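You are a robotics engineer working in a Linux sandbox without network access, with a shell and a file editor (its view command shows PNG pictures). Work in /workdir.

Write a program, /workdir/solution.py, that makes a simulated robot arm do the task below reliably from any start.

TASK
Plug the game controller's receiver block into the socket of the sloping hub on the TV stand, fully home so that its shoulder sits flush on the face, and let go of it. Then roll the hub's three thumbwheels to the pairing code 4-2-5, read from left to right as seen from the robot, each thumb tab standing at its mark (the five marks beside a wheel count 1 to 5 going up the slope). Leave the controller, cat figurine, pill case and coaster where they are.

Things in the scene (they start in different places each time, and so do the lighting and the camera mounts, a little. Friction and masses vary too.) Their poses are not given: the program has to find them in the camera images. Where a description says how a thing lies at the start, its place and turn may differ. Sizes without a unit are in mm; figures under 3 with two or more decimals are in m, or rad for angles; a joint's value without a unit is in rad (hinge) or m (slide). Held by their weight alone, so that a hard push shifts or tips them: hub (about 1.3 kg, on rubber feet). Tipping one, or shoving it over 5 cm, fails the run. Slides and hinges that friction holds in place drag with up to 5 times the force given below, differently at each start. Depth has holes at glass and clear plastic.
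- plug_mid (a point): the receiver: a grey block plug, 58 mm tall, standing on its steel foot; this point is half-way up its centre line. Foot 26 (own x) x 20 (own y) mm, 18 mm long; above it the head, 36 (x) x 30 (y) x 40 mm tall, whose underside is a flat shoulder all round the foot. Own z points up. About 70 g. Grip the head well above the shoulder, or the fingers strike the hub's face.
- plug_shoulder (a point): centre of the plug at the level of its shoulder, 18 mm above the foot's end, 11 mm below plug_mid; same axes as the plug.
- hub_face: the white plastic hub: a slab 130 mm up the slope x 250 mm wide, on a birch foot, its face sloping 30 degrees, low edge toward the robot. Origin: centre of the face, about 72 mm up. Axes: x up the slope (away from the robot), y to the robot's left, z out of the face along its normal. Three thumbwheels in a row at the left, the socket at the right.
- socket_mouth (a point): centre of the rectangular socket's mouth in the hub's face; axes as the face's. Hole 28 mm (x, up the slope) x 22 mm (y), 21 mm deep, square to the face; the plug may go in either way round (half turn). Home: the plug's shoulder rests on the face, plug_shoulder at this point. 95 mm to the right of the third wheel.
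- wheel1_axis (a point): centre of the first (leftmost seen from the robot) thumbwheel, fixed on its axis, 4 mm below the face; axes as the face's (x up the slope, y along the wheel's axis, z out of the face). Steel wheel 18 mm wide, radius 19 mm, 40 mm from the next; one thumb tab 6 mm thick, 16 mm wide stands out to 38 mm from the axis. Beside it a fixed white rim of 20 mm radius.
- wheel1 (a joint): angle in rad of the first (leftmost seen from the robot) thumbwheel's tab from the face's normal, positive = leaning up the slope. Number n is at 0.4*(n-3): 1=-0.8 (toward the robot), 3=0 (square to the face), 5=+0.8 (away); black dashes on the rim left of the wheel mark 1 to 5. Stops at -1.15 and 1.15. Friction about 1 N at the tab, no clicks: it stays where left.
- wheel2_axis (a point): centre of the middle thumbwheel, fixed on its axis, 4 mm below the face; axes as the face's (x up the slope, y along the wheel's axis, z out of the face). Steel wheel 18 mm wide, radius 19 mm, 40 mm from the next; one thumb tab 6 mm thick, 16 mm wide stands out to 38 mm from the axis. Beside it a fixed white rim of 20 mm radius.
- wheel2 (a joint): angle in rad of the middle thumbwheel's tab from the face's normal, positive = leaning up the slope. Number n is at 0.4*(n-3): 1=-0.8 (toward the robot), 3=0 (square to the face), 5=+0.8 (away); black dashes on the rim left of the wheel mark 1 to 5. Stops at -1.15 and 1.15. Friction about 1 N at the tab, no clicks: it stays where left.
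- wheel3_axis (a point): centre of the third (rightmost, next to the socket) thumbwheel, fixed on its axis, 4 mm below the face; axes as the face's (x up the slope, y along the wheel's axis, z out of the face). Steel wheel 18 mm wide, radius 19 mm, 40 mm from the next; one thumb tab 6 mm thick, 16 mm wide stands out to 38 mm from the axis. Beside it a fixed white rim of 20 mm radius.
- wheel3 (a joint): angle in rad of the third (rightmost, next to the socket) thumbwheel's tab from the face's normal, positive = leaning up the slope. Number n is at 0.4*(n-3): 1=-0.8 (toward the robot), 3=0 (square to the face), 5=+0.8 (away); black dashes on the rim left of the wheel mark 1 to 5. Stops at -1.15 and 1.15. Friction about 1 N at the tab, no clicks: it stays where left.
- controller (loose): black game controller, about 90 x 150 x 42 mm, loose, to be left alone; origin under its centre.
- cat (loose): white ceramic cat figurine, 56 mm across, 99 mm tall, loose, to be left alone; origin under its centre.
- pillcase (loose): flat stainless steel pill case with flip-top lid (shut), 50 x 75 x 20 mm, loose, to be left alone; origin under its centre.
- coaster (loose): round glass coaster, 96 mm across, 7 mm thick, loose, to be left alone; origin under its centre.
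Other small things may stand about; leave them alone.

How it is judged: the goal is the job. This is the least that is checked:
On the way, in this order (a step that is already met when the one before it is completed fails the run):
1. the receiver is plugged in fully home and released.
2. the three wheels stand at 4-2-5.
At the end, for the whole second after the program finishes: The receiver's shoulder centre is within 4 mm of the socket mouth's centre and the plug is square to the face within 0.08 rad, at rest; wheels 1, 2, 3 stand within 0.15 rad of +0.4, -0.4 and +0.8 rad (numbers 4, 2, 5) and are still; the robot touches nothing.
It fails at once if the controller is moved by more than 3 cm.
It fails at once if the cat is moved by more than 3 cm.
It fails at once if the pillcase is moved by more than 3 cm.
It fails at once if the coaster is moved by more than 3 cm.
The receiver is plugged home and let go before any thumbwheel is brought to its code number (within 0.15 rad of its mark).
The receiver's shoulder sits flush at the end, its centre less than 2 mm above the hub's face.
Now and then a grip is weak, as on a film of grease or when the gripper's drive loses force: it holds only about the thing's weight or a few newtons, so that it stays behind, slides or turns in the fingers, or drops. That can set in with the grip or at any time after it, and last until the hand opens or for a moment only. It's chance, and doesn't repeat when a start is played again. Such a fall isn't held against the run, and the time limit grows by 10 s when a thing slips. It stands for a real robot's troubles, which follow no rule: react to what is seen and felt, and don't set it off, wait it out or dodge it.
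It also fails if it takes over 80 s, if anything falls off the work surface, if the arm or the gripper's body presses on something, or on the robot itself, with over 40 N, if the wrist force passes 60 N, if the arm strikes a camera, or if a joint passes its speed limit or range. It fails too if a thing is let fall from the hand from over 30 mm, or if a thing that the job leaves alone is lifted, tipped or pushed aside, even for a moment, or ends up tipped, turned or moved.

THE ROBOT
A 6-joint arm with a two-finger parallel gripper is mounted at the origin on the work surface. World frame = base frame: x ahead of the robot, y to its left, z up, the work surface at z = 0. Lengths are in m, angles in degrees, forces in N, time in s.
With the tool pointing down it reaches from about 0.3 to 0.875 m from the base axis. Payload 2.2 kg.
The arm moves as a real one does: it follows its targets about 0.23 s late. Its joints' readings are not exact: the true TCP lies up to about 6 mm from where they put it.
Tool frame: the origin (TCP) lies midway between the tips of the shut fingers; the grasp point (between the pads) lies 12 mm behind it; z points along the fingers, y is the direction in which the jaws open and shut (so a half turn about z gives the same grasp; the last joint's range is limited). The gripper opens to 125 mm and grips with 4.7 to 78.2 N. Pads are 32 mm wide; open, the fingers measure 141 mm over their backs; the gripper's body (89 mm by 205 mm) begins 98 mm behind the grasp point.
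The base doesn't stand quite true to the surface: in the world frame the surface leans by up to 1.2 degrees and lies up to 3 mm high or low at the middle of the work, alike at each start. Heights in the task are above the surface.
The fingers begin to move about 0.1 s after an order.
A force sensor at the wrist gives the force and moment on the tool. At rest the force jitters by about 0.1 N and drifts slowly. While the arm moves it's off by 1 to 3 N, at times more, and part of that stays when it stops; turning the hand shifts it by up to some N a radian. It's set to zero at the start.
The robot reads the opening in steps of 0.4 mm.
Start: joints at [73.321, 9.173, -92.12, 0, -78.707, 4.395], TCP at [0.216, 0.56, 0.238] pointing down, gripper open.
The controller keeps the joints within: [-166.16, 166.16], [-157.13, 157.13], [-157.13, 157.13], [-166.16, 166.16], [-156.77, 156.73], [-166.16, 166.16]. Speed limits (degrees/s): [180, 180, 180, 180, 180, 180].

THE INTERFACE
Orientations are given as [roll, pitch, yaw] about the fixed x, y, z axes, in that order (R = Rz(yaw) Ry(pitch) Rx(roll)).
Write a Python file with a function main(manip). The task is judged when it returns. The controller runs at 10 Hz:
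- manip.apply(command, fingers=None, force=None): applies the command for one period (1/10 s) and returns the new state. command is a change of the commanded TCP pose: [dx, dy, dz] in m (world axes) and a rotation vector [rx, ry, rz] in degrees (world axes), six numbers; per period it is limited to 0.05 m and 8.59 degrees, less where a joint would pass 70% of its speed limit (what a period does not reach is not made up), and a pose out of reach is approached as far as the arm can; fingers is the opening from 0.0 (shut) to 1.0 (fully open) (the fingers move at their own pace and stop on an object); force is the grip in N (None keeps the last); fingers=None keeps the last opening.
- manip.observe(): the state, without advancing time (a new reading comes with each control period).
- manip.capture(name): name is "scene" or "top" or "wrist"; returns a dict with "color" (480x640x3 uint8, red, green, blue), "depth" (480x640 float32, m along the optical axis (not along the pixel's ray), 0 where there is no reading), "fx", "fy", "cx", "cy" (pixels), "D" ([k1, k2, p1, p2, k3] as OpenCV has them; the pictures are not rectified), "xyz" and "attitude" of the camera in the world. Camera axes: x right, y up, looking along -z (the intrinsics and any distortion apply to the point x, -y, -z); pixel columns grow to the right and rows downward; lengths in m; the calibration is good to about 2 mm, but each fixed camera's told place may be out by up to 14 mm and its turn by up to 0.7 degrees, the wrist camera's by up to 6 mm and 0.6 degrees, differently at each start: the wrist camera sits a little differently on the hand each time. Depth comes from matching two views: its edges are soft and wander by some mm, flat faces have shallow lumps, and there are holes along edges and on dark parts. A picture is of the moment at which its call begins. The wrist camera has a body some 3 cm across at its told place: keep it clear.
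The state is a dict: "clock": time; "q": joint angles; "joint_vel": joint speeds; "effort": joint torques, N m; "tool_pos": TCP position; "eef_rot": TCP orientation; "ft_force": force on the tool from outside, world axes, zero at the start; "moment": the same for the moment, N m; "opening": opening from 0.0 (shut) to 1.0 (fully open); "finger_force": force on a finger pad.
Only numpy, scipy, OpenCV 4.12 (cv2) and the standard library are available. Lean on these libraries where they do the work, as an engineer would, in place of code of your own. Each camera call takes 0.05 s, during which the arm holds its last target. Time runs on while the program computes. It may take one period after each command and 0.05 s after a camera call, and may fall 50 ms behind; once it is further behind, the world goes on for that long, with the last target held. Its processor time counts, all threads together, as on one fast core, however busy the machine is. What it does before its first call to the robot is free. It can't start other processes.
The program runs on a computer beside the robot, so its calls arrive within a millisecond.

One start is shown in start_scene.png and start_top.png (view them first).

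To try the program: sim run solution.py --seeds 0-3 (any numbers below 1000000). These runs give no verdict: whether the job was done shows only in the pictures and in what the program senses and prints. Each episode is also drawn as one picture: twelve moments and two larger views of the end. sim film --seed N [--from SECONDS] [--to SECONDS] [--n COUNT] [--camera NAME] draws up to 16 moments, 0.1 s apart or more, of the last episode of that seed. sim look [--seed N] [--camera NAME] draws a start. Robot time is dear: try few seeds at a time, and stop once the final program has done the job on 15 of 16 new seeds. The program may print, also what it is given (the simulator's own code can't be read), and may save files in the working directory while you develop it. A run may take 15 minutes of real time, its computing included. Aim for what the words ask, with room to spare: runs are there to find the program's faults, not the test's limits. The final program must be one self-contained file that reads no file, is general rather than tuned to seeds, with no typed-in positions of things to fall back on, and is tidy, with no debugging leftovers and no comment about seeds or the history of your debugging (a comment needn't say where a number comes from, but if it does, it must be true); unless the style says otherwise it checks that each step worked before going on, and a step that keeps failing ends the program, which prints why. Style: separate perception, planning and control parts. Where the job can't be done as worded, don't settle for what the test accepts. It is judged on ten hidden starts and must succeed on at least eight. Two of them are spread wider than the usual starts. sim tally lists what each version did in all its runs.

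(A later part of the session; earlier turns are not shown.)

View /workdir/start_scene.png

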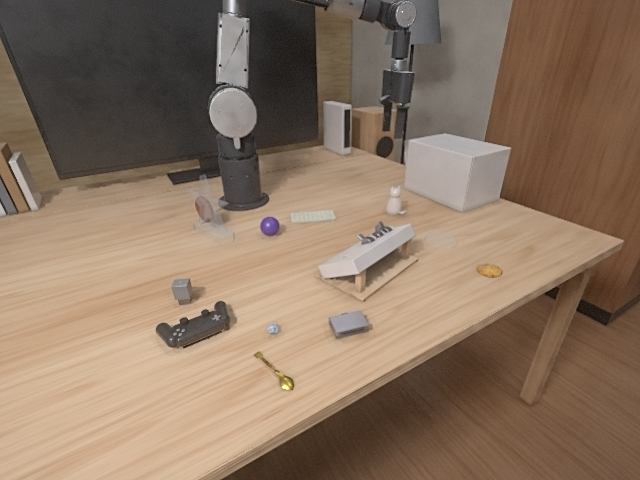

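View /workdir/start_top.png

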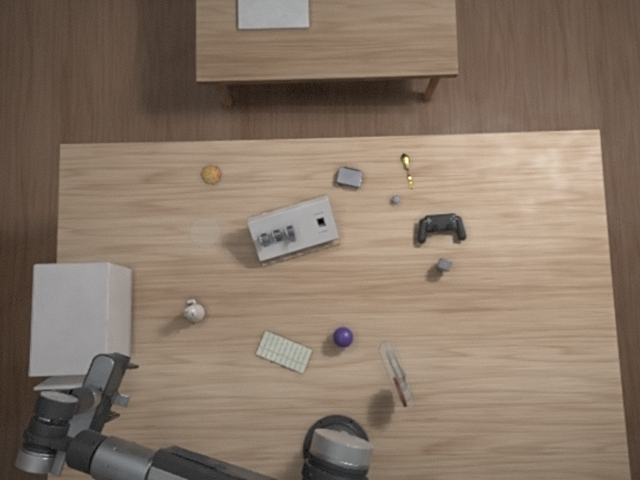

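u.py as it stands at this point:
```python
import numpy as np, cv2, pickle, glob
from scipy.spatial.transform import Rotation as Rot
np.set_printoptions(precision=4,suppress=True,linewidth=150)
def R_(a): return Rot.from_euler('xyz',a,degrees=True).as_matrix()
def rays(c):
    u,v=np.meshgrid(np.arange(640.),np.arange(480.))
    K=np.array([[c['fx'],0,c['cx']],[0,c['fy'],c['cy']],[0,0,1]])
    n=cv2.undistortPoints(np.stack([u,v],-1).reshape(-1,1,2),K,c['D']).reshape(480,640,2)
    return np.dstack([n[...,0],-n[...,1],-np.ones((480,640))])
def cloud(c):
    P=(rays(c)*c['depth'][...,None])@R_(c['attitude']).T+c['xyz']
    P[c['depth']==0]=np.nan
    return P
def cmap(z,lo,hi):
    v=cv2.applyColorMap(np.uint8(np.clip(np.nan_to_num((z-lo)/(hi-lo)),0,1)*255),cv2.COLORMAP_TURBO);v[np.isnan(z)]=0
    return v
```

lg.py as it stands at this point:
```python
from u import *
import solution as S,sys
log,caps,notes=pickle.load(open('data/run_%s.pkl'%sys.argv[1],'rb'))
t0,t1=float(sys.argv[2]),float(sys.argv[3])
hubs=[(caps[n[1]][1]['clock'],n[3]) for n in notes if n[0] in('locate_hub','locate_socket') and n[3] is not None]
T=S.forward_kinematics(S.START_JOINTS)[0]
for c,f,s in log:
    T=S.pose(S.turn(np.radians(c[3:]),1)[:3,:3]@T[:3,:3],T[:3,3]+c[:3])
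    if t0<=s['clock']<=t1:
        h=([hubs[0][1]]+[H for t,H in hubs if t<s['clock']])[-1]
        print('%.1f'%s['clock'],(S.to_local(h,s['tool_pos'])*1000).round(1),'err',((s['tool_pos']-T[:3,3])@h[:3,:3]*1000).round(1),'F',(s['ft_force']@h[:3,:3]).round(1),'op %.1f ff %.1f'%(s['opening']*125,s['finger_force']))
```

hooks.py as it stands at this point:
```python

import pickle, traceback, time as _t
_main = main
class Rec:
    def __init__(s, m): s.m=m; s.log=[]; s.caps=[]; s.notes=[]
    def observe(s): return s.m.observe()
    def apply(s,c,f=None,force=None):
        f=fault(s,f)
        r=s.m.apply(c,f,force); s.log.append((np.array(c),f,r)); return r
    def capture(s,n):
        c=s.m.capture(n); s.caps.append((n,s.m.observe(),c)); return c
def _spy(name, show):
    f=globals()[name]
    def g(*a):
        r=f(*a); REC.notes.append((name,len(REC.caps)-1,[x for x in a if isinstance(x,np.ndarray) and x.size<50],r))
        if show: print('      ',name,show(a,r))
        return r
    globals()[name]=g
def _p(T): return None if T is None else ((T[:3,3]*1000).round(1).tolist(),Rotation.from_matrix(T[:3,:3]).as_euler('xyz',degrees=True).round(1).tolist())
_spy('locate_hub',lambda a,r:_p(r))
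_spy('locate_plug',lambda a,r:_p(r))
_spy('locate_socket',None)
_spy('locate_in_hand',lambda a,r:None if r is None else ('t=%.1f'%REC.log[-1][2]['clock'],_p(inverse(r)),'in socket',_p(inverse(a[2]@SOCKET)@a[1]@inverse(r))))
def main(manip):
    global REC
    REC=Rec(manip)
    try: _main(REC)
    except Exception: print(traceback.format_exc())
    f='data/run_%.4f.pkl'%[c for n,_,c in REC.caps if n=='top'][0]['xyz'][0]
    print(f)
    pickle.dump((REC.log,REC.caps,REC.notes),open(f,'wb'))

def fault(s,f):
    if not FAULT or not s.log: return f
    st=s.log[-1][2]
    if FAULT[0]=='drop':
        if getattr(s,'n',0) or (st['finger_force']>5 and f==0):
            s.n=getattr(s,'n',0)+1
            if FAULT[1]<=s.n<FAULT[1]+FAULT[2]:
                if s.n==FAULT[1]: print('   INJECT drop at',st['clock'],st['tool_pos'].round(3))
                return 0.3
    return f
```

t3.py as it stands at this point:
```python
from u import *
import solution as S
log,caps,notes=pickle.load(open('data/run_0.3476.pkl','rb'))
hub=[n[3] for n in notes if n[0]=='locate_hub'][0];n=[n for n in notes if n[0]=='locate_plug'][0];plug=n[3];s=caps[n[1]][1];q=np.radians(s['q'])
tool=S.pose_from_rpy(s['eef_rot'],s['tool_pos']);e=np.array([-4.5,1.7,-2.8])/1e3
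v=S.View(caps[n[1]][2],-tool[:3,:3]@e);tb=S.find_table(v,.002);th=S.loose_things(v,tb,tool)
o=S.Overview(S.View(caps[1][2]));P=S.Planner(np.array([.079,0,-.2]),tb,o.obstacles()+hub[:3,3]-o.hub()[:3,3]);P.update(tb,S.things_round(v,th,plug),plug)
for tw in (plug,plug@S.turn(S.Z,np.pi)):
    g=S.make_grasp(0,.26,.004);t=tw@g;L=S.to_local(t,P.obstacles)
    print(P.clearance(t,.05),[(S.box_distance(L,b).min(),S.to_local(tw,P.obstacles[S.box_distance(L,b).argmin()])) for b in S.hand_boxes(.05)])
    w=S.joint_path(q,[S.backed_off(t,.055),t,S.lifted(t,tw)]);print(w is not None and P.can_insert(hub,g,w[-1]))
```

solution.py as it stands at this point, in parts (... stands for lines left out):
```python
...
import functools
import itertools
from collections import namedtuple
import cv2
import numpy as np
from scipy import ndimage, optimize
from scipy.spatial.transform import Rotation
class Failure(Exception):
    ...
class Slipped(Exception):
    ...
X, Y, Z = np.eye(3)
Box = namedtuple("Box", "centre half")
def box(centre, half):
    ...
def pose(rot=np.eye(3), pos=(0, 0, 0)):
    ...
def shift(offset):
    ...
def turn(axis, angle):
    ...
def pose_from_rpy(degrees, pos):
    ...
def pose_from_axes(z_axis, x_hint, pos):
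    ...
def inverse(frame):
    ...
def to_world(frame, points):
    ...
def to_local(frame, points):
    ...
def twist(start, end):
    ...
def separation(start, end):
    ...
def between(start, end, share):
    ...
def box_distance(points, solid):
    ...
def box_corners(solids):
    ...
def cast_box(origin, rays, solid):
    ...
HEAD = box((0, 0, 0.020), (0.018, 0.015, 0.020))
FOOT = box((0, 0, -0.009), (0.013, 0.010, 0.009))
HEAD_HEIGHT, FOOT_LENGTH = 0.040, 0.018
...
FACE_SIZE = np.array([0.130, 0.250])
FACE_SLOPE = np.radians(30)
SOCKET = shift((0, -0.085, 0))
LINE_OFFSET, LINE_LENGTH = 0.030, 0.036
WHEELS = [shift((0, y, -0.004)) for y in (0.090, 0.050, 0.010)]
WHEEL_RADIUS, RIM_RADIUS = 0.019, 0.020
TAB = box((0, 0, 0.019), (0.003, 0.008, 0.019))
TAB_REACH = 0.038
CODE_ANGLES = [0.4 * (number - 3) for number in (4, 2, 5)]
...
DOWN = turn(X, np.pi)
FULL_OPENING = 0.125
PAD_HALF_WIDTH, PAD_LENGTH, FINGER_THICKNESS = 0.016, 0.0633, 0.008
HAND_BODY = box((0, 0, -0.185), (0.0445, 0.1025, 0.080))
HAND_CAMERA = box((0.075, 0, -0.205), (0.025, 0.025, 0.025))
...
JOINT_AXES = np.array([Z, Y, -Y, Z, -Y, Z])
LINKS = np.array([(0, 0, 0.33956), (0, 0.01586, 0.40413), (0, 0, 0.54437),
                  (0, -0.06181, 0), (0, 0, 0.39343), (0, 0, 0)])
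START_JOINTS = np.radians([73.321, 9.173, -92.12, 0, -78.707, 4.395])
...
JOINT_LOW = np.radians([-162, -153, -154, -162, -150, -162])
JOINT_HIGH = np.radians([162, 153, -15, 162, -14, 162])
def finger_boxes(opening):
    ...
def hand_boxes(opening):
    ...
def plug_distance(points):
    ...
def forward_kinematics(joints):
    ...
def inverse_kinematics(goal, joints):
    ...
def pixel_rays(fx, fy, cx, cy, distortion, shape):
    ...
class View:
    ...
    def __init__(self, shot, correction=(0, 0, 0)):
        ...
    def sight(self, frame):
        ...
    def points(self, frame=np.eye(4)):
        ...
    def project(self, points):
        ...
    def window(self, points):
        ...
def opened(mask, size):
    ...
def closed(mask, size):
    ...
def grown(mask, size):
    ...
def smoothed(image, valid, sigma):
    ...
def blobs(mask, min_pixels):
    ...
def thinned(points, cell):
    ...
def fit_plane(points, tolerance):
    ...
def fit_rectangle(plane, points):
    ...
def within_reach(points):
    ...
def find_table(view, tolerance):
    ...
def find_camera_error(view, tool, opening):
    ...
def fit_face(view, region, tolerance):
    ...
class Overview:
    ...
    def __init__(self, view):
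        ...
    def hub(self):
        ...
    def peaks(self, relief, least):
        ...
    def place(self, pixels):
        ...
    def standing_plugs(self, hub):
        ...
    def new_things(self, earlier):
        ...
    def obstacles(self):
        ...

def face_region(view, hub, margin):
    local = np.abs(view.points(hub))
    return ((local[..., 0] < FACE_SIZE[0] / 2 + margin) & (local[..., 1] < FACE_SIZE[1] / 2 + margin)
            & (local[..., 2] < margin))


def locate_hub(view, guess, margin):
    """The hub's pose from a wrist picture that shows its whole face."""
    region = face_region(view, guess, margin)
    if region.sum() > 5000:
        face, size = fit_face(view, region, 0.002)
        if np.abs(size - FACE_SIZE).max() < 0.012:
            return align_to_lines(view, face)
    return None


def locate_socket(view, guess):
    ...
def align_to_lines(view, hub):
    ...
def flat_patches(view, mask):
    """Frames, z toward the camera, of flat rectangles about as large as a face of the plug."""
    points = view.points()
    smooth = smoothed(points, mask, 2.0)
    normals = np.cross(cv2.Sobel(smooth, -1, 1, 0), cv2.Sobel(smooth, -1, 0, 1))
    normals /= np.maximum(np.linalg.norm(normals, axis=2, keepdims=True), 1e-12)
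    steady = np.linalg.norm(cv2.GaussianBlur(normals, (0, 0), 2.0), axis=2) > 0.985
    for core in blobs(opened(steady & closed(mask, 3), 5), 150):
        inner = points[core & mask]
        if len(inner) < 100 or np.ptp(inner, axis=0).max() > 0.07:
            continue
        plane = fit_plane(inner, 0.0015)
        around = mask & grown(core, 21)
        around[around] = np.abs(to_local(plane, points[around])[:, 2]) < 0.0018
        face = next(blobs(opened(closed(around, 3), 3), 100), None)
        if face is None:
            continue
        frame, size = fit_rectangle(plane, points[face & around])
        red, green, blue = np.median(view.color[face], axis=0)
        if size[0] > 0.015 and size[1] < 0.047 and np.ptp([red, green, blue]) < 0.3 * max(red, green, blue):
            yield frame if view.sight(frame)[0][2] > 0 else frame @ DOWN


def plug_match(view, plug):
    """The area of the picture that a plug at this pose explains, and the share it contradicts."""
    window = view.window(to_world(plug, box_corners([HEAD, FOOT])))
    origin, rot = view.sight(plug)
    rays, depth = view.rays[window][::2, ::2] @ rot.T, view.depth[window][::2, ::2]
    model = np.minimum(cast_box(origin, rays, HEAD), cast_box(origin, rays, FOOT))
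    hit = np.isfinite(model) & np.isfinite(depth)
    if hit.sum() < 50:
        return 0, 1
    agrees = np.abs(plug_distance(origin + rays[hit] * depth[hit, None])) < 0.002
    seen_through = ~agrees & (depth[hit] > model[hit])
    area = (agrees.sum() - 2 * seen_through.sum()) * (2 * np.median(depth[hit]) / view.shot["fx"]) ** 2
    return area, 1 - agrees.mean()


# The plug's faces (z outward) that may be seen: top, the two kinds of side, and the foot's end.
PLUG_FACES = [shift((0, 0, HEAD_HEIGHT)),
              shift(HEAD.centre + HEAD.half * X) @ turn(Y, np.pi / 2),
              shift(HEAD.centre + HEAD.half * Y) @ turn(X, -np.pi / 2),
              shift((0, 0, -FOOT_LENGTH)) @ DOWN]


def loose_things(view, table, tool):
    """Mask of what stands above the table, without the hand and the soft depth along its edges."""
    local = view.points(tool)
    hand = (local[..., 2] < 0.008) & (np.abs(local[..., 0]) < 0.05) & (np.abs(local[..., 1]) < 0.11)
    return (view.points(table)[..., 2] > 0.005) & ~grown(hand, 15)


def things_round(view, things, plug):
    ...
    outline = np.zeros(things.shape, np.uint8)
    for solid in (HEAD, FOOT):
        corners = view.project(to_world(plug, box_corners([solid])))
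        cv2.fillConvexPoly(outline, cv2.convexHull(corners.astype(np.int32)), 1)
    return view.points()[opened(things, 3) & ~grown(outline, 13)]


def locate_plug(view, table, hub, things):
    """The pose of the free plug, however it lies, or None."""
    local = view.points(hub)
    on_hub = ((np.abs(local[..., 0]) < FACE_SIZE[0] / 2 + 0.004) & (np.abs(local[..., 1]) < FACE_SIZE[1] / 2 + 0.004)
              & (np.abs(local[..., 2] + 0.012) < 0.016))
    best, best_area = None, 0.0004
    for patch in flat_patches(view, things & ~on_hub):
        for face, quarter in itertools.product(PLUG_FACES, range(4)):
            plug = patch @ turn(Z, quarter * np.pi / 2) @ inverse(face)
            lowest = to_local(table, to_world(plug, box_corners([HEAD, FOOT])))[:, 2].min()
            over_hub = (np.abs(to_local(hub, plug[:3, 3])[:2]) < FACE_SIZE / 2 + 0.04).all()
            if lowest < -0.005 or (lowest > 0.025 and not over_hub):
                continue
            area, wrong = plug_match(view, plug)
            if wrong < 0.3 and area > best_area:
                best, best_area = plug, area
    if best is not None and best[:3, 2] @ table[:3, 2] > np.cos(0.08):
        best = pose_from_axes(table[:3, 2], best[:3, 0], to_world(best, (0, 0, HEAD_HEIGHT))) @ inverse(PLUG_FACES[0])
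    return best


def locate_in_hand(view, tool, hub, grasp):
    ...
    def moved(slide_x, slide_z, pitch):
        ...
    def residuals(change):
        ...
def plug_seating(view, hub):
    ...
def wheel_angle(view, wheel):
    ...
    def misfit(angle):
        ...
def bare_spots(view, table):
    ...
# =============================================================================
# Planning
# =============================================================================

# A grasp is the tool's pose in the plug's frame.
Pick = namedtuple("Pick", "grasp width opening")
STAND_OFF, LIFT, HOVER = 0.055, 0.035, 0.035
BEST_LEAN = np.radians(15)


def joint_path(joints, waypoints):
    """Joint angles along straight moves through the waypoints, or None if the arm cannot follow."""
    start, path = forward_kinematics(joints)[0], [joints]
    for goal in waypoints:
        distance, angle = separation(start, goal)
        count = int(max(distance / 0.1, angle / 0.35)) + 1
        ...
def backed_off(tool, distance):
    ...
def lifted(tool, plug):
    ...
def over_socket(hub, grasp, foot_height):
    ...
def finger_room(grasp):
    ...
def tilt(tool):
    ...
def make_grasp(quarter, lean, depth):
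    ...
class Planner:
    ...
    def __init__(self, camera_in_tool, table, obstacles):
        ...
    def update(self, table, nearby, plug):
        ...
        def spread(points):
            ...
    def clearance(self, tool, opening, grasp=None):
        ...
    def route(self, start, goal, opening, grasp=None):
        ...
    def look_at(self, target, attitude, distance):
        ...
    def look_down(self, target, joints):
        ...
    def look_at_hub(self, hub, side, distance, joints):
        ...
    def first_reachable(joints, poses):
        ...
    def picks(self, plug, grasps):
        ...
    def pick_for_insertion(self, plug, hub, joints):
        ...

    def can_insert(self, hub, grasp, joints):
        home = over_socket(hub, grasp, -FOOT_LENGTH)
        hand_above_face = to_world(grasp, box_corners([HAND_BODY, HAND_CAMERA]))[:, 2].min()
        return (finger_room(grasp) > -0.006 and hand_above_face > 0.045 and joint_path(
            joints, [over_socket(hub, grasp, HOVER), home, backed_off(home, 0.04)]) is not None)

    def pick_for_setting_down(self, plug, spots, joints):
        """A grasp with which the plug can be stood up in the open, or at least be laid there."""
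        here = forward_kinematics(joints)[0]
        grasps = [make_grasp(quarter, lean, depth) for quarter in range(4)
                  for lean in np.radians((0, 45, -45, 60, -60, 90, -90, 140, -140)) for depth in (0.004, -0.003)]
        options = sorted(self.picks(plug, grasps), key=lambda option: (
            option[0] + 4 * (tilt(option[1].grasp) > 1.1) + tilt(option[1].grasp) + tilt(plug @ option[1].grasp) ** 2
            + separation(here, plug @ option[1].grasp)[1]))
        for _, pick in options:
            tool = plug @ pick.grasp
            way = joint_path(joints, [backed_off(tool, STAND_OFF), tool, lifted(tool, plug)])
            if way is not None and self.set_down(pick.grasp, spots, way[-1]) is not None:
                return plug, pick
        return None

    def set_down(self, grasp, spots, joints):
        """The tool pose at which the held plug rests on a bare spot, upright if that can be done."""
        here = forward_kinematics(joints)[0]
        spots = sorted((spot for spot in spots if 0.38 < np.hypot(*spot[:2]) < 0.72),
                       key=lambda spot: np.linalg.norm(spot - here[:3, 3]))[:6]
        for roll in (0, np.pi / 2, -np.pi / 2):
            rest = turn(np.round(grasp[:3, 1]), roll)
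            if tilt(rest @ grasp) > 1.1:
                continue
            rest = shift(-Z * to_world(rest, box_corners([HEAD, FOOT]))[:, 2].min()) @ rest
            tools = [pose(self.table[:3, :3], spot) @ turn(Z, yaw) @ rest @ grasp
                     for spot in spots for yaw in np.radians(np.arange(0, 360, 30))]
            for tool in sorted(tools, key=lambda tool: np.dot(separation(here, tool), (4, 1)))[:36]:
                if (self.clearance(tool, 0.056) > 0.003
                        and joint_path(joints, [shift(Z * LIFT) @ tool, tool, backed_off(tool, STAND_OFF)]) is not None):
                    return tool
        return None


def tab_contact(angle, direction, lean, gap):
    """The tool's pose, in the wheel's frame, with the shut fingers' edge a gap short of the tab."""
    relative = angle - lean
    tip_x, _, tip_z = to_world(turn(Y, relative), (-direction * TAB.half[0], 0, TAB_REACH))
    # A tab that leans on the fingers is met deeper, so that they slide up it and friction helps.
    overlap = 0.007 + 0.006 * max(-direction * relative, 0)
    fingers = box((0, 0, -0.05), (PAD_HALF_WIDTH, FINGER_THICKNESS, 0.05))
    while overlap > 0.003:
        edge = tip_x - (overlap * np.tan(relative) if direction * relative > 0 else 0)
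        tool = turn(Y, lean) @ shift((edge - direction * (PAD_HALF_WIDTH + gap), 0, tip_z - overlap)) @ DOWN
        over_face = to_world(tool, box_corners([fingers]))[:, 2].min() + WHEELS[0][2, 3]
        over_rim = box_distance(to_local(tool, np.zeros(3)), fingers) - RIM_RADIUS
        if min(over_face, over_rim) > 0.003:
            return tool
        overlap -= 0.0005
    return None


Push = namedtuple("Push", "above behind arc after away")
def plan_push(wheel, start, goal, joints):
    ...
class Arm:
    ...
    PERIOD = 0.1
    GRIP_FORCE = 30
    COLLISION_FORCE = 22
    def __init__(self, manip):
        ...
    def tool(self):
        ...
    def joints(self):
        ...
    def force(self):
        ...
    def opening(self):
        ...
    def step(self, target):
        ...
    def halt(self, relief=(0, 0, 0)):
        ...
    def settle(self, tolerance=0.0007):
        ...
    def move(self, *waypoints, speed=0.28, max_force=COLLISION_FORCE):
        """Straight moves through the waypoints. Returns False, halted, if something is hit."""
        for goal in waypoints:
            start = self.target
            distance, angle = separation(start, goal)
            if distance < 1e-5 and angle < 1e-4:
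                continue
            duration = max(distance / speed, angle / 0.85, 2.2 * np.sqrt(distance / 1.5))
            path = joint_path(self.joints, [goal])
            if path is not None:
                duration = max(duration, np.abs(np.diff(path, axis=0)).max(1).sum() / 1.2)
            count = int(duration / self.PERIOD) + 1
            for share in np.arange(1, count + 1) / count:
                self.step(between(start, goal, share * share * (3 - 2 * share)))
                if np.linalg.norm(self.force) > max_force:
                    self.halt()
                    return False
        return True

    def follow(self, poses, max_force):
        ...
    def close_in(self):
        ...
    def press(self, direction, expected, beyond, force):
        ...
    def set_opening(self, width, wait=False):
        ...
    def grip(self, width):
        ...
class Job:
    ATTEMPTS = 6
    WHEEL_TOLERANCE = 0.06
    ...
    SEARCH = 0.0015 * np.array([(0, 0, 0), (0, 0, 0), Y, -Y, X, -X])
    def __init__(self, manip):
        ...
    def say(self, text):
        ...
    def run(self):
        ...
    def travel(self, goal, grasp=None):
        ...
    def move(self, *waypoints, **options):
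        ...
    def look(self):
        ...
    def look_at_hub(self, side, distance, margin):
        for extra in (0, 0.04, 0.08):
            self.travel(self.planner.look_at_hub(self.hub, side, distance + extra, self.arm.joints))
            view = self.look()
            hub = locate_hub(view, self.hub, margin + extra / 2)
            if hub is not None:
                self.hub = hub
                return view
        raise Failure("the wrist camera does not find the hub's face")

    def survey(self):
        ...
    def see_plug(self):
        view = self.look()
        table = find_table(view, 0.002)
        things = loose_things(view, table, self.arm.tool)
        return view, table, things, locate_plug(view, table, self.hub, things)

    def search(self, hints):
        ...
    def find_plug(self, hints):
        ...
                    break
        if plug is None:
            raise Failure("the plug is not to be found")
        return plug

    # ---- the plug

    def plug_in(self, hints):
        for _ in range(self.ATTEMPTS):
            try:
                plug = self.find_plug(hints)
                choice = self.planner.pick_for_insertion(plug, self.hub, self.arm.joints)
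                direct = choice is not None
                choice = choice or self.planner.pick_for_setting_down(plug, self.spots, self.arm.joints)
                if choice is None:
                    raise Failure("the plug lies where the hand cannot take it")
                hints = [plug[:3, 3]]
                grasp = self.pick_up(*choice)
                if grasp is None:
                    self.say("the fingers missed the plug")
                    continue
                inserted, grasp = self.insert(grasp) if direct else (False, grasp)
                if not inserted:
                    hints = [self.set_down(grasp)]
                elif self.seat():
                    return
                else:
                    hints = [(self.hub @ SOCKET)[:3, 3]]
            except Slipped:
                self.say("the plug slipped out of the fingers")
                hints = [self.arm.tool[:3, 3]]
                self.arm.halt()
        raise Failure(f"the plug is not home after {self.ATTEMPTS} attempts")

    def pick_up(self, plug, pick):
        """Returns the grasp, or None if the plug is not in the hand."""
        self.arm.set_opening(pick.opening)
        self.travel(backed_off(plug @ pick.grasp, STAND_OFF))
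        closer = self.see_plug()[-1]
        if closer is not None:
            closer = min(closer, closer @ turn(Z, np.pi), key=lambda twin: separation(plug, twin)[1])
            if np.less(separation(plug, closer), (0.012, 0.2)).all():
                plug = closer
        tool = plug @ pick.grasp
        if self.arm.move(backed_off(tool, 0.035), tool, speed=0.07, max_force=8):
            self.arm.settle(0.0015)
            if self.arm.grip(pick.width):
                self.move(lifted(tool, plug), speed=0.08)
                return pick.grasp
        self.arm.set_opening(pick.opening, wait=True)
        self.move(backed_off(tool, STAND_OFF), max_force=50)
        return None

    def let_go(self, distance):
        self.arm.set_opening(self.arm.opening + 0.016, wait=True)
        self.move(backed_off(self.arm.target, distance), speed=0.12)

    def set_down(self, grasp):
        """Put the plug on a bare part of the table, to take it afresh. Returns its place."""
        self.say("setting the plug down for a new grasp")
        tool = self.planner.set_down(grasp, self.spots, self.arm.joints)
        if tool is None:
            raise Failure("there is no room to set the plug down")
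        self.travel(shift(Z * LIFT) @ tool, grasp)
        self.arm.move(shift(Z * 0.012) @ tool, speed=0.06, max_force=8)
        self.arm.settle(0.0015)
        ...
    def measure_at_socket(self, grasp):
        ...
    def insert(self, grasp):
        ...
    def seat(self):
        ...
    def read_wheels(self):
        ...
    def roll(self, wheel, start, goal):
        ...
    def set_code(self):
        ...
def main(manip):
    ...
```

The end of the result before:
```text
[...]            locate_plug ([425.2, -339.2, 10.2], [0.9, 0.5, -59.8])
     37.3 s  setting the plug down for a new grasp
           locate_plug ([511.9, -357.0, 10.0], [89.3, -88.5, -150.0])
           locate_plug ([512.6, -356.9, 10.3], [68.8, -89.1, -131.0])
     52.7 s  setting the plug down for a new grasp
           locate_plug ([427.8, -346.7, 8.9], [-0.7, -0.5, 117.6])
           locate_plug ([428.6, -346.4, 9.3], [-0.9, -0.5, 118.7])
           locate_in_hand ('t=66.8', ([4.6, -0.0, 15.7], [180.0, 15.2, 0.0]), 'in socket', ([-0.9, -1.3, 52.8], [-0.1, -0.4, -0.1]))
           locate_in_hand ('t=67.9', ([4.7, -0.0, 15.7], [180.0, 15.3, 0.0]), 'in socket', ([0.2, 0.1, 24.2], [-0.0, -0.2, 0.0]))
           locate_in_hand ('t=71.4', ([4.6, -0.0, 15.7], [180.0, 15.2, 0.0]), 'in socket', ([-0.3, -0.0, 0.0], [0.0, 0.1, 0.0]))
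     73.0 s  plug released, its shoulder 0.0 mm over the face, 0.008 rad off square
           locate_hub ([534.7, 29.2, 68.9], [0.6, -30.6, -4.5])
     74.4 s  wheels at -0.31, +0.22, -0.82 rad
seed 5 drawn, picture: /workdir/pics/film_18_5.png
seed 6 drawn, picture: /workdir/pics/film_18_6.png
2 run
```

```bash
cd /workdir; ls -t data | head -3; sim film --seed 5 --from 19.5 --to 30 --n 16; cat > t4.py <<'E'
from u import *
import solution as S,sys,itertools
def load(f):
    log,caps,notes=pickle.load(open('data/run_%s.pkl'%f,'rb'))
    tool=lambda s:S.pose_from_rpy(s['eef_rot'],s['tool_pos'])
    e=S.find_camera_error(S.View(caps[0][2]),tool(caps[0][1]),.125)
    hub=[n[3] for n in notes if n[0]=='locate_hub'][0]
    for n in notes:
        if n[0]=='locate_plug':
            _,s,c=caps[n[1]];yield s,tool(s),S.View(c,-tool(s)[:3,:3]@e),hub,n[3]
if __name__=='__main__':
  ims=[]
  for f in sys.argv[1:]:
    for s,tool,v,hub,old in load(f):
        tb=S.find_table(v,.002);th=S.loose_things(v,tb,tool);p=S.locate_plug(v,tb,hub,th)
        im=v.color[...,::-1].copy()
        if p is not None:
            for b in (S.HEAD,S.FOOT):
                c=v.project(S.to_world(p,S.box_corners([b])))
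                for i,j in itertools.combinations(range(8),2):
                    if bin(i^j).count('1')==1: cv2.line(im,tuple((c[i]*16).astype(int)),tuple((c[j]*16).astype(int)),(0,0,255),1,cv2.LINE_AA,4)
            print(f,round(s['clock'],1),p[:3,3],p[:3,2],S.plug_match(v,p))
        else: print(f,round(s['clock'],1),None)
        cv2.putText(im,'%s %.1f'%(f,s['clock']),(165,80),0,.6,(0,0,0),2)
        ims.append(im[60:360,160:480])
  while len(ims)%6: ims.append(ims[0]*0)
  cv2.imwrite('m.png',np.vstack([np.hstack(ims[i:i+6]) for i in range(0,len(ims),6)]))
E
python3 t4.py 0.3342 0.3577
```

```text
run_0.3342.pkl
run_0.3382.pkl
run_0.3227.pkl
picture: /workdir/pics/part_0_5.png
0.3342 5.1 [ 0.3025 -0.3077  0.029 ] [ 0.0175  0.0078 -0.9998] (np.float64(0.0007587575892102905), np.float64(0.22272727272727277))
0.3342 7.0 [ 0.3017 -0.3048  0.0087] [-0.0045 -0.0091  0.9999] (np.float64(0.0014123681157798273), np.float64(0.04562500000000003))
0.3342 14.5 [ 0.3073 -0.2747  0.0073] [-0.3268  0.9451  0.0071] (np.float64(0.0016690597512933891), np.float64(0.04031007751937987))
0.3342 17.2 [ 0.3078 -0.2746  0.0076] [-0.3476  0.9376  0.0036] (np.float64(0.0015479244337939235), np.float64(0.025078369905956133))
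0.3342 29.6 [ 0.255  -0.3186  0.0062] [-0.4616  0.8871  0.002 ] (np.float64(0.001639374237129232), np.float64(0.027027027027026973))
0.3342 32.0 [ 0.2557 -0.3174  0.0064] [-0.5054  0.8629  0.0022] (np.float64(0.0015568948501822888), np.float64(0.019620253164556956))
0.3342 42.9 [ 0.3149 -0.3106  0.0073] [-0.4676  0.8839 -0.0071] (np.float64(0.0016354983108612942), np.float64(0.026856240126382325))
0.3342 45.5 [ 0.3154 -0.3098  0.0073] [-0.5107  0.8598  0.003 ] (np.float64(0.0015211247567776809), np.float64(0.024840764331210186))
0.3342 56.4 [ 0.3625 -0.2791  0.0083] [-0.4742  0.8804  0.0014] (np.float64(0.0016304174478136702), np.float64(0.022292993630573243))
0.3342 59.0 [ 0.3633 -0.2784  0.0085] [-0.5138  0.8579 -0.0039] (np.float64(0.0015277320926543325), np.float64(0.024761904761904763))
0.3342 69.8 [ 0.4052 -0.2323  0.0094] [-0.4784  0.8782 -0.0032] (np.float64(0.0015447704026883002), np.float64(0.04806201550387601))
0.3342 73.0 [ 0.4057 -0.232   0.0099] [-0.4898  0.8718  0.008 ] (np.float64(0.0015034277134873264), np.float64(0.01867911941294198))
Traceback (most recent call last):
  File "/workdir/t4.py", line 14, in <module>
    for s,tool,v,hub,old in load(f):
                            ~~~~^^^
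  File "/workdir/t4.py", line 4, in load
    log,caps,notes=pickle.load(open('data/run_%s.pkl'%f,'rb'))
                               ~~~~^^^^^^^^^^^^^^^^^^^^^^^^^^
FileNotFoundError: [Errno 2] No such file or directory: 'data/run_0.3577.pkl'
```

```bash
cd /workdir; python3 t4.py 0.3342 >/dev/null; python3 -c "
from t4 import *
s,tool,v,hub,old=next(load('0.3342'))
tb=S.find_table(v,.002);th=S.loose_things(v,tb,tool)
for patch in S.flat_patches(v,th):
    print(S.to_local(tb,patch[:3,3]),patch[:3,2])
    for (i,face),q in itertools.product(enumerate(S.PLUG_FACES),range(4)):
        p=patch@S.turn(S.Z,q*np.pi/2)@S.inverse(face);print(i,q,S.to_local(tb,S.to_world(p,S.box_corners([S.HEAD,S.FOOT])))[:,2].min().round(4),S.plug_match(v,p))
"
```

View /workdir/m.png

View /workdir/pics/part_0_5.png

```text
[-0.0065  0.0123  0.058 ] [-0.0175 -0.0078  0.9998]
0 0 -0.0001 (np.float64(0.0003484781009319704), np.float64(0.23975409836065575))
0 1 -0.0001 (np.float64(0.0007200778418336995), np.float64(0.13991769547325106))
0 2 -0.0001 (np.float64(0.0003484781009319704), np.float64(0.23975409836065575))
0 3 -0.0001 (np.float64(0.0007200778418336995), np.float64(0.13991769547325106))
1 0 0.0218 (np.float64(-0.0007291136603271298), np.float64(0.4743777452415813))
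1 1 0.0218 (np.float64(-0.00036767397659787093), np.float64(0.40634441087613293))
1 2 0.0218 (np.float64(-0.000676296708661539), np.float64(0.46656760772659733))
1 3 0.0218 (np.float64(-0.00045158826651459094), np.float64(0.4251497005988024))
2 0 0.0278 (np.float64(-0.0014571272677130764), np.float64(0.5694087403598972))
2 1 0.0278 (np.float64(-0.0013086501458019484), np.float64(0.5419847328244275))
2 2 0.0278 (np.float64(-0.0015732184067474009), np.float64(0.5780856423173804))
2 3 0.0278 (np.float64(-0.0013938093911747274), np.float64(0.5475))
3 0 -0.0002 (np.float64(0.0006742899972778105), np.float64(0.24663677130044848))
3 1 -0.0002 (np.float64(0.0007587575892102905), np.float64(0.22272727272727277))
3 2 -0.0002 (np.float64(0.0006742899972778105), np.float64(0.24663677130044848))
3 3 -0.0002 (np.float64(0.0007587575892102905), np.float64(0.22272727272727277))
```

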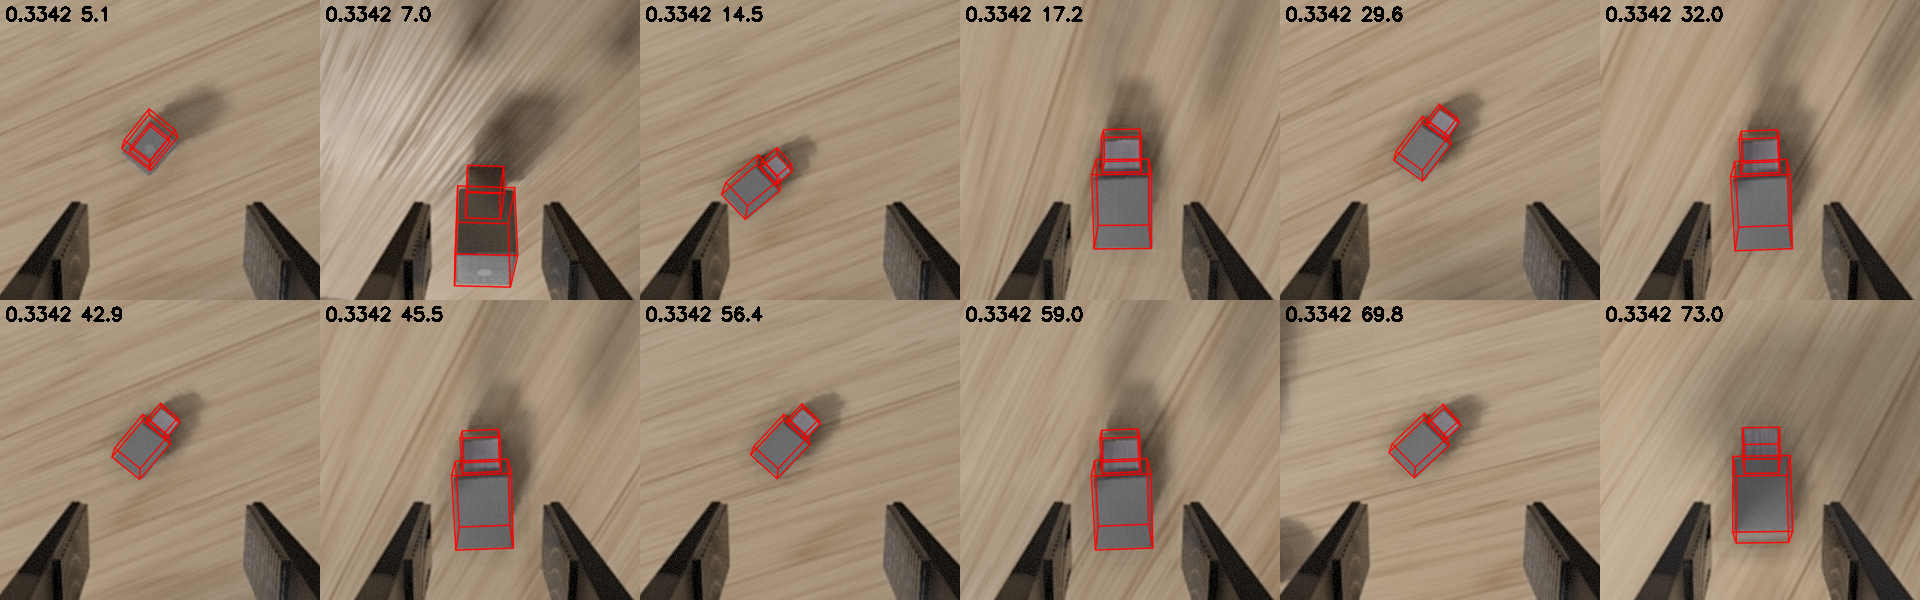

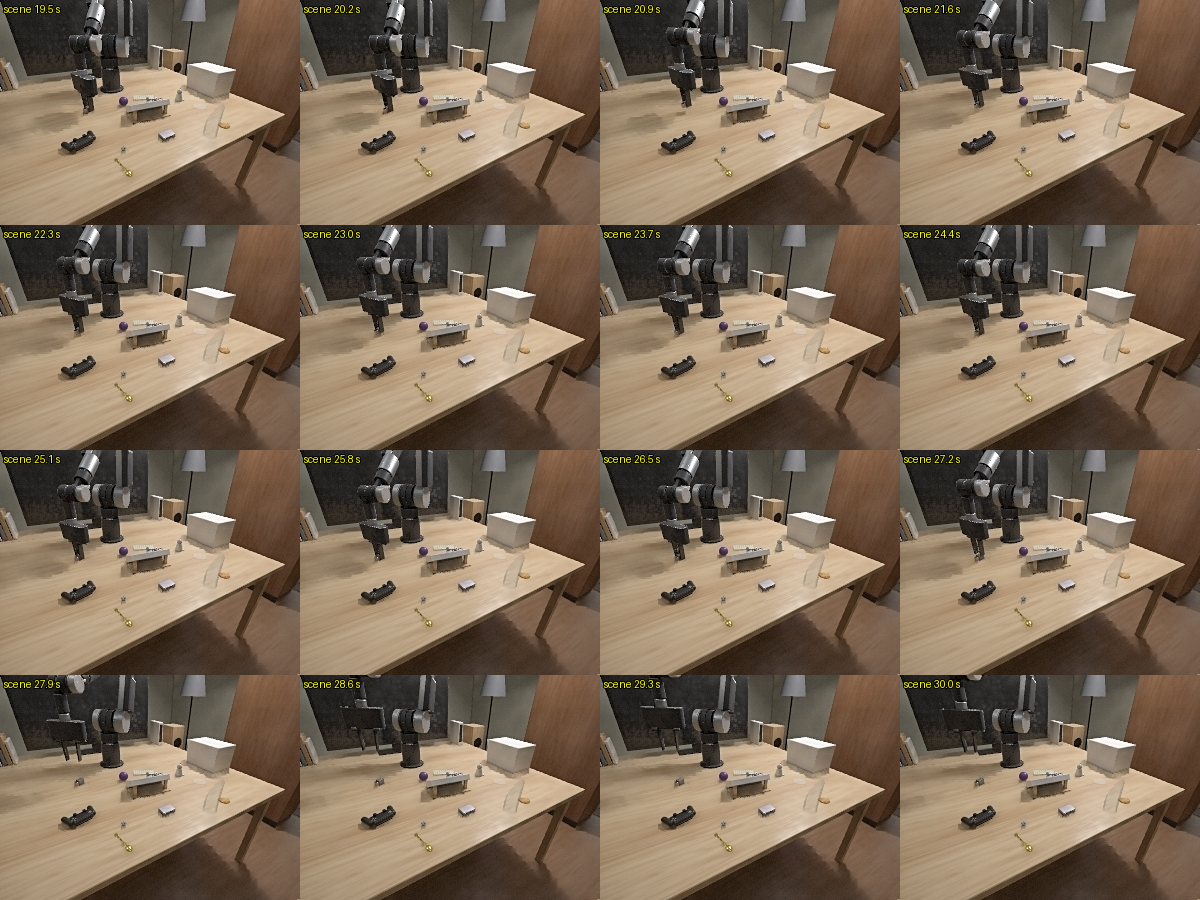

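```bash
cd /workdir; python3 - <<'E'
s=open('solution.py').read()
a=s.index('def plug_match');b=s.index('def loose_things')
s=s[:a]+'''def plug_match(view, plug):
    """How much of the picture a plug at this pose explains, as an area, and the share it gets wrong."""
    window = view.window(to_world(plug, box_corners([HEAD, FOOT])))
    origin, rot = view.sight(plug)
    rays, depth = view.rays[window][::2, ::2] @ rot.T, view.depth[window][::2, ::2]
    covered = np.isfinite(np.minimum(cast_box(origin, rays, HEAD), cast_box(origin, rays, FOOT)))
    if covered.sum() < 100:
        return 0, 1
    inside = ndimage.binary_erosion(covered, iterations=2) & np.isfinite(depth)
    if inside.sum() < 50:
        return 0, 1
    wrong = np.mean(np.abs(plug_distance(origin + rays[inside] * depth[inside, None])) > 0.002)
    pixel = 2 * np.median(depth[inside]) / view.shot["fx"]
    return covered.sum() * pixel ** 2 * (1 - 2 * wrong), wrong


# The faces of the plug that may be seen (frame with z outward, size): top, two kinds of side, foot's end.
PLUG_TOP = shift((0, 0, HEAD_HEIGHT))
PLUG_FACES = [(PLUG_TOP, 2 * HEAD.half[[0, 1]]),
              (shift(HEAD.centre + HEAD.half * X) @ turn(Y, np.pi / 2), 2 * HEAD.half[[2, 1]]),
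              (shift(HEAD.centre + HEAD.half * Y) @ turn(X, -np.pi / 2), 2 * HEAD.half[[0, 2]]),
              (shift((0, 0, -FOOT_LENGTH)) @ DOWN, 2 * FOOT.half[[0, 1]])]


'''+s[b:]
s=s.replace('''    for patch in flat_patches(view, things & ~on_hub):
        for face, quarter in itertools.product(PLUG_FACES, range(4)):
''','''    for patch, size in flat_patches(view, things & ~on_hub):
        for (face, face_size), quarter in itertools.product(PLUG_FACES, range(4)):
            if np.abs(size - np.sort(face_size)).max() > 0.008:
                continue
''')
s=s.replace("yield frame if view.sight(frame)[0][2] > 0 else frame @ DOWN","yield (frame if view.sight(frame)[0][2] > 0 else frame @ DOWN), size")
s=s.replace('"""Frames, z toward the camera, of flat','"""Frames, z toward the camera, and sizes of flat')
s=s.replace("to_world(best, (0, 0, HEAD_HEIGHT))) @ inverse(PLUG_FACES[0])","(best @ PLUG_TOP)[:3, 3]) @ inverse(PLUG_TOP)")
open('solution.py','w').write(s)
E
python3 t4.py 0.3342 0.3476 0.3200 0.3382 0.3503 0.3227; cat > t5.py <<'E'
from t4 import *
L=list(load('0.3342'));s,tool,v,hub,plug=L[2];q=np.radians(s['q'])
log,caps,notes=pickle.load(open('data/run_0.3342.pkl','rb'))
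tb=S.find_table(v,.002);th=S.loose_things(v,tb,tool)
o=S.Overview(S.View(caps[1][2]));P=S.Planner(np.array([.079,0,-.2]),tb,o.obstacles()+hub[:3,3]-o.hub()[:3,3]);P.update(tb,S.things_round(v,th,plug),plug)
spots=S.bare_spots(v,tb)
_,pick=P.pick_for_setting_down(plug,spots,q);g=pick.grasp;print(g,np.degrees(S.tilt(plug@g)))
q1=S.joint_path(q,[plug@g])[-1];print(np.degrees(q1))
for yaw in range(0,360,30):
    t=S.pose(tb[:3,:3],[.4,-.35,0])@S.turn(S.Z,np.radians(yaw))@S.shift([0,0,.018])@g
    w=S.joint_path(q1,[t]);print(yaw,P.clearance(t,.056),None if w is None else np.degrees(w[-1]).round())
E
python3 t5.py
```

```text
0.3342 5.1 [ 0.3025 -0.3075  0.007 ] [-0.0089 -0.009   0.9999] (np.float64(0.0011218312014686187), np.float64(0.05128205128205128))
0.3342 7.0 [ 0.3017 -0.3048  0.0087] [-0.0045 -0.0091  0.9999] (np.float64(0.0016718605314902978), np.float64(0.00532319391634981))
0.3342 14.5 [ 0.3073 -0.2747  0.0073] [-0.3268  0.9451  0.0071] (np.float64(0.0018445190148382823), np.float64(0.016194331983805668))
0.3342 17.2 [ 0.3078 -0.2746  0.0076] [-0.3476  0.9376  0.0036] (np.float64(0.0016656056541268808), np.float64(0.001564945226917058))
0.3342 29.6 [ 0.255  -0.3186  0.0062] [-0.4616  0.8871  0.002 ] (np.float64(0.0017216212706457487), np.float64(0.01279317697228145))
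0.3342 32.0 [ 0.2557 -0.3174  0.0064] [-0.5054  0.8629  0.0022] (np.float64(0.0016544228856520946), np.float64(0.0007905138339920949))
0.3342 42.9 [ 0.3149 -0.3106  0.0073] [-0.4676  0.8839 -0.0071] (np.float64(0.001723020217872949), np.float64(0.014675052410901468))
0.3342 45.5 [ 0.3154 -0.3098  0.0073] [-0.5107  0.8598  0.003 ] (np.float64(0.001647526080685524), np.float64(0.0015860428231562252))
0.3342 56.4 [ 0.3625 -0.2791  0.0083] [-0.4742  0.8804  0.0014] (np.float64(0.0016754318414484715), np.float64(0.020833333333333332))
0.3342 59.0 [ 0.3633 -0.2784  0.0085] [-0.5138  0.8579 -0.0039] (np.float64(0.0016481203339082464), np.float64(0.002377179080824089))
0.3342 69.8 [ 0.4052 -0.2323  0.0094] [-0.4784  0.8782 -0.0032] (np.float64(0.0017263677703800656), np.float64(0.018292682926829267))
0.3342 73.0 [ 0.4057 -0.232   0.0099] [-0.4898  0.8718  0.008 ] (np.float64(0.001601116609722987), np.float64(0.0008424599831508003))
0.3476 5.2 [ 0.479  -0.3468  0.009 ] [-0.0097 -0.0177  0.9998] (np.float64(0.0011616200646879476), np.float64(0.021538461538461538))
0.3476 7.5 [ 0.479  -0.3482  0.0094] [-0.0163 -0.0136  0.9998] (np.float64(0.0013825009547306978), np.float64(0.04817127564674398))
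0.3200 5.5 [ 0.3576 -0.2746  0.0087] [-0.0072 -0.0121  0.9999] (np.float64(0.0012252009390777059), np.float64(0.0030120481927710845))
0.3200 7.7 [ 0.358  -0.2741  0.009 ] [-0.0102 -0.0145  0.9998] (np.float64(0.0015137288240466783), np.float64(0.0053811659192825115))
0.3382 4.7 [ 0.5265 -0.1966  0.0118] [-0.0093 -0.0033  1.    ] (np.float64(0.0011397942070628503), np.float64(0.043596730245231606))
0.3382 6.5 [ 0.5265 -0.1947  0.0122] [-0.014  -0.0039  0.9999] (np.float64(0.001363210234405846), np.float64(0.002061855670103093))
0.3503 5.3 [ 0.5291 -0.374   0.01  ] [-0.0077 -0.0145  0.9999] (np.float64(0.0011876753390148798), np.float64(0.014044943820224719))
0.3503 7.1 [ 0.529  -0.374   0.0104] [-0.0063 -0.0114  0.9999] (np.float64(0.00150259690326493), np.float64(0.0))
0.3227 5.3 [ 0.5022 -0.3643  0.0084] [-0.0063 -0.012   0.9999] (np.float64(0.0011506785373798412), np.float64(0.035398230088495575))
0.3227 7.0 [ 0.5022 -0.3644  0.0094] [-0.0082 -0.014   0.9999] (np.float64(0.0015032826518856827), np.float64(0.0037174721189591076))
[[ 0.     0.    -1.    -0.004]
 [ 0.    -1.    -0.    -0.   ]
 [-1.     0.    -0.     0.02 ]
 [ 0.     0.     0.     1.   ]] 2.199927239504642
[ -35.594    -4.8922 -134.0257    2.5141  -49.8203   33.7326]
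0 -0.05625169108309323 [ -22.   90.  -36.  -33. -138.  -27.]
30 -0.05169116501261634 [ -10.   74.  -69.  -46. -117.  -26.]
60 -0.051691165012616336 [  0.  61. -98. -61. -99. -18.]
90 -0.05169116501261634 [   4.   53. -125.  -86.  -90.   -1.]
120 -0.05169116501261635 None
150 -0.051691165012616336 [ -86.   58. -136.  124.  -98.  -11.]
180 -0.05169116501261634 [ -91.   53. -118.   89.  -91.   10.]
210 -0.05169116501261634 [ -83.   60.  -93.   70. -101.   26.]
240 -0.05169116501261634 [ -72.   72.  -65.   57. -118.   35.]
270 -0.05169116501261634 [ -60.   87.  -35.   48. -138.   39.]
300 -0.05169116501261634 None
330 -0.05192442931209147 None
```

```bash
cd /workdir; python3 - <<'E'
s=open('solution.py').read()
a=s.index('    def pick_for_setting_down');b=s.index('def tab_contact')
s=s[:a]+'''    def pick_for_setting_down(self, plug, spots, joints):
        """A grasp with which the plug can be stood up in the open, or at least be laid there."""
        here = forward_kinematics(joints)[0]
        grasps = [make_grasp(quarter, sign * lean, depth) for quarter in range(4) for sign in (-1, 1)
                  for lean in np.radians((5, 45, 60, 72, 90, 140, 160)) for depth in (0.004, -0.003)]
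        options = sorted(self.picks(plug, grasps), key=lambda option: (
            option[0] + 2 * tilt(option[1].grasp) ** 2 + 2 * tilt(plug @ option[1].grasp) ** 2
            + separation(here, plug @ option[1].grasp)[1]))
        for rolls in (UPRIGHT, LYING):
            for _, pick in options:
                tool = plug @ pick.grasp
                way = joint_path(joints, [backed_off(tool, STAND_OFF), tool, lifted(tool, plug)])
                if way is not None and self.set_down(pick.grasp, spots, way[-1], rolls) is not None:
                    return plug, pick
        return None

    def set_down(self, grasp, spots, joints, rolls=UPRIGHT + LYING):
        """The tool pose at which the held plug rests on a bare spot, or None."""
        here = forward_kinematics(joints)[0]
        spots = sorted((spot for spot in spots if 0.42 < np.hypot(*spot[:2]) < 0.72),
                       key=lambda spot: np.linalg.norm(spot - here[:3, 3]))[:12:2]
        for roll in rolls:
            rest = turn(np.round(grasp[:3, 1]), roll)
            if tilt(rest @ grasp) > np.radians(75):
                continue
            rest = shift(-Z * to_world(rest, box_corners([HEAD, FOOT]))[:, 2].min()) @ rest
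            plugs = [pose(self.table[:3, :3], spot) @ turn(Z, yaw) @ rest
                     for spot in spots for yaw in np.radians(np.arange(0, 360, 30))]
            # A lying plug is left with its head away from the base, where the hand can get behind it.
            tools = [plug @ grasp for plug in plugs if roll == 0 or plug[:2, 2] @ plug[:2, 3] > 0]
            for tool in sorted(tools, key=lambda tool: np.dot(separation(here, tool), (4, 1))):
                way = [shift(Z * LIFT) @ tool, tool, backed_off(tool, STAND_OFF)]
                if self.clearance(tool, 0.056) > 0.003 and joint_path(joints, way) is not None:
                    return tool
        return None


'''+s[b:]
s=s.replace("BEST_LEAN = np.radians(15)\n","BEST_LEAN = np.radians(15)\nUPRIGHT, LYING = (0,), (np.pi / 2, -np.pi / 2)\n")
s=s.replace("np.abs(np.diff(path, axis=0)).max(1).sum() / 1.2)","np.abs(np.diff(path, axis=0)).max() * (len(path) - 1) / 1.3)")
a=s.index('    def plug_in');b=s.index('    def let_go')
s=s[:a]+'''    def plug_in(self, hints):
        for _ in range(self.ATTEMPTS):
            try:
                plug, pick, direct = self.approach(self.find_plug(hints))
                if not self.pick_up(plug, pick):
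                    self.say("the fingers missed the plug")
                    hints = [plug[:3, 3]]
                    continue
                inserted, grasp = self.insert(pick.grasp) if direct else (False, pick.grasp)
                if not inserted:
                    hints = [self.set_down(grasp)]
                elif self.seat():
                    return
                else:
                    hints = [(self.hub @ SOCKET)[:3, 3]]
            except Slipped:
                self.say("the plug slipped out of the fingers")
                hints = [self.arm.tool[:3, 3]]
        raise Failure(f"the plug is not home after {self.ATTEMPTS} attempts")

    def approach(self, plug):
        """Bring the open hand before the plug and look again.

        Returns the plug's pose, the pick, and whether the pick serves for the insertion.
        """
        for _ in range(3):
            direct = self.planner.pick_for_insertion(plug, self.hub, self.arm.joints)
            choice = direct or self.planner.pick_for_setting_down(plug, self.spots, self.arm.joints)
            if choice is None:
                raise Failure("the plug lies where the hand cannot take it")
            planned, pick = choice
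            self.arm.set_opening(pick.opening)
            self.travel(backed_off(planned @ pick.grasp, STAND_OFF))
            plug = self.see_plug()[-1]
            if plug is None:
                return planned, pick, direct is not None
            plug = min(plug, plug @ turn(Z, np.pi), key=lambda twin: separation(planned, twin)[1])
            if np.less(separation(planned, plug), (0.012, 0.25)).all():
                return plug, pick, direct is not None
        raise Failure("the pictures of the plug do not agree")

    def pick_up(self, plug, pick):
        """Grip and lift the plug. Returns whether it is in the hand."""
        tool = plug @ pick.grasp
        if self.arm.move(backed_off(tool, 0.035), tool, speed=0.07, max_force=8):
            self.arm.settle(0.0015)
            if self.arm.grip(pick.width):
                self.move(lifted(tool, plug), speed=0.08)
                return True
        self.arm.set_opening(pick.opening, wait=True)
        self.move(backed_off(tool, STAND_OFF), max_force=50)
        return False

'''+s[b:]
open('solution.py','w').write(s)
h=open('hooks.py').read()
h=h.replace("        f=fault(s,f)\n","        f=fault(s,f)\n        if s.log and s.log[-1][2]['clock']>globals().get('STOP',79): raise Failure('harness stop')\n")
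open('hooks.py','w').write(h)
E
cat > t6.py <<'E'
from t4 import *
import time
rng=np.random.default_rng(0)
log,caps,notes=pickle.load(open('data/run_0.3476.pkl','rb'))
hub=[n[3] for n in notes if n[0]=='locate_hub'][0]
o=S.Overview(S.View(caps[1][2]));ob=o.obstacles()+hub[:3,3]-o.hub()[:3,3];ob=ob[np.hypot(ob[:,0]-.479,ob[:,1]+.347)>.05]
P=S.Planner(np.array([.079,0,-.2]),np.eye(4),ob)
G=np.array([(x,y,0) for x in np.arange(.2,.8,.05) for y in np.arange(-.6,.3,.05)]);free=lambda p,r:np.hypot(*(ob[:,:2]-p[:2]).T).min()>r
G=np.array([g for g in G if free(g,.05)])
from collections import Counter
C=Counter()
for i in range(120):
    while True:
        p=np.array([rng.uniform(.25,.62),rng.uniform(-.45,.05),0])
        if free(p,.045) and np.hypot(*p[:2])>.33:break
    k=rng.integers(5);r=[np.eye(4),S.turn(S.X,np.pi/2),S.turn(S.Y,np.pi/2),S.turn(S.Y,np.pi/2),S.DOWN][k]
    r=S.shift(-S.Z*S.to_world(r,S.box_corners([S.HEAD,S.FOOT]))[:,2].min())@r
    plug=S.shift(p)@S.turn(S.Z,rng.uniform(0,6.3))@r;q=np.radians([0,-10,-125,0,-60,0]);res='loop';t=time.process_time()
    for n in range(4):
        L=P.look_down(plug[:3,3],q)
        if L is None: res='nolook';break
        q=S.joint_path(q,[L])[-1]
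        if P.pick_for_insertion(plug,hub,q): res='ok';break
        sp=[g for g in G if abs(g[1]-plug[1,3])<.2 and -.1<g[0]-plug[0,3]<.15 and np.linalg.norm(g[:2]-plug[:2,3])>.06]
        c=P.pick_for_setting_down(plug,sp,q)
        if c is None: res='nopick';break
        g=c[1].grasp;q=S.joint_path(q,[S.backed_off(plug@g,.055),plug@g,S.lifted(plug@g,plug)])[-1]
        T=P.set_down(g,sp,q);q=S.joint_path(q,[T,S.backed_off(T,.055)]);
        if q is None: res='noback';break
        q=q[-1];plug=T@S.inverse(g)
    C[(int(k),res,n)]+=1
    t=time.process_time()-t
    if res!='ok' or t>1.5: print(k,p,res,n,t,np.degrees(q).round())
print(sorted(C.items()))
E
OPENBLAS_NUM_THREADS=1 python3 t6.py
```

```text
1 [ 0.3824 -0.1642  0.    ] nopick 0 0.047327879999999656 [ -17.  -20. -121.    0.  -79.   -6.]
1 [ 0.4073 -0.1399  0.    ] nopick 0 0.06095624000000033 [ -13.  -18. -119.    0.  -79.   -4.]
4 [ 0.4202 -0.0711  0.    ] loop 3 0.7849216400000003 [ -69.   38.  -92.   61.  -77. -129.]
3 [ 0.2847 -0.2543  0.    ] nopick 0 0.05628528000000088 [ -36.  -26. -125.   -0.  -81.  -15.]
2 [ 0.4173 -0.2527  0.    ] loop 3 0.6190387799999968 [ -45.   40.  -78.   44.  -80. -120.]
3 [ 0.4424 -0.2186  0.    ] loop 3 0.7133460509999985 [ -7.  33. -80.  -0. -67. -67.]
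4 [ 0.4465 -0.0294  0.    ] nopick 1 0.7258649800000008 [ -21.  -15. -117.   -0.  -78.   -8.]
3 [ 0.3836 -0.1615  0.    ] loop 3 0.63145892 [ -45.   40.  -78.   44.  -80. -120.]
2 [ 0.3501 -0.1133  0.    ] nopick 0 0.060190138999999476 [ -11.  -28. -126.   -0.  -82.   -2.]
2 [ 0.294  -0.2365  0.    ] nopick 0 0.05219139999999811 [ -32.  -27. -125.   -0.  -81.  -13.]
4 [0.3983 0.0352 0.    ] loop 3 1.9794426289999976 [  62.   27. -122.  -48.  -79.  153.]
[((0, 'ok', 0), 26), ((1, 'nopick', 0), 2), ((1, 'ok', 1), 16), ((1, 'ok', 2), 3), ((2, 'loop', 3), 1), ((2, 'nopick', 0), 2), ((2, 'ok', 1), 23), ((2, 'ok', 2), 3), ((3, 'loop', 3), 2), ((3, 'nopick', 0), 1), ((3, 'ok', 1), 13), ((3, 'ok', 2), 4), ((4, 'loop', 3), 2), ((4, 'nopick', 1), 1), ((4, 'ok', 2), 20), ((4, 'ok', 3), 1)]
```

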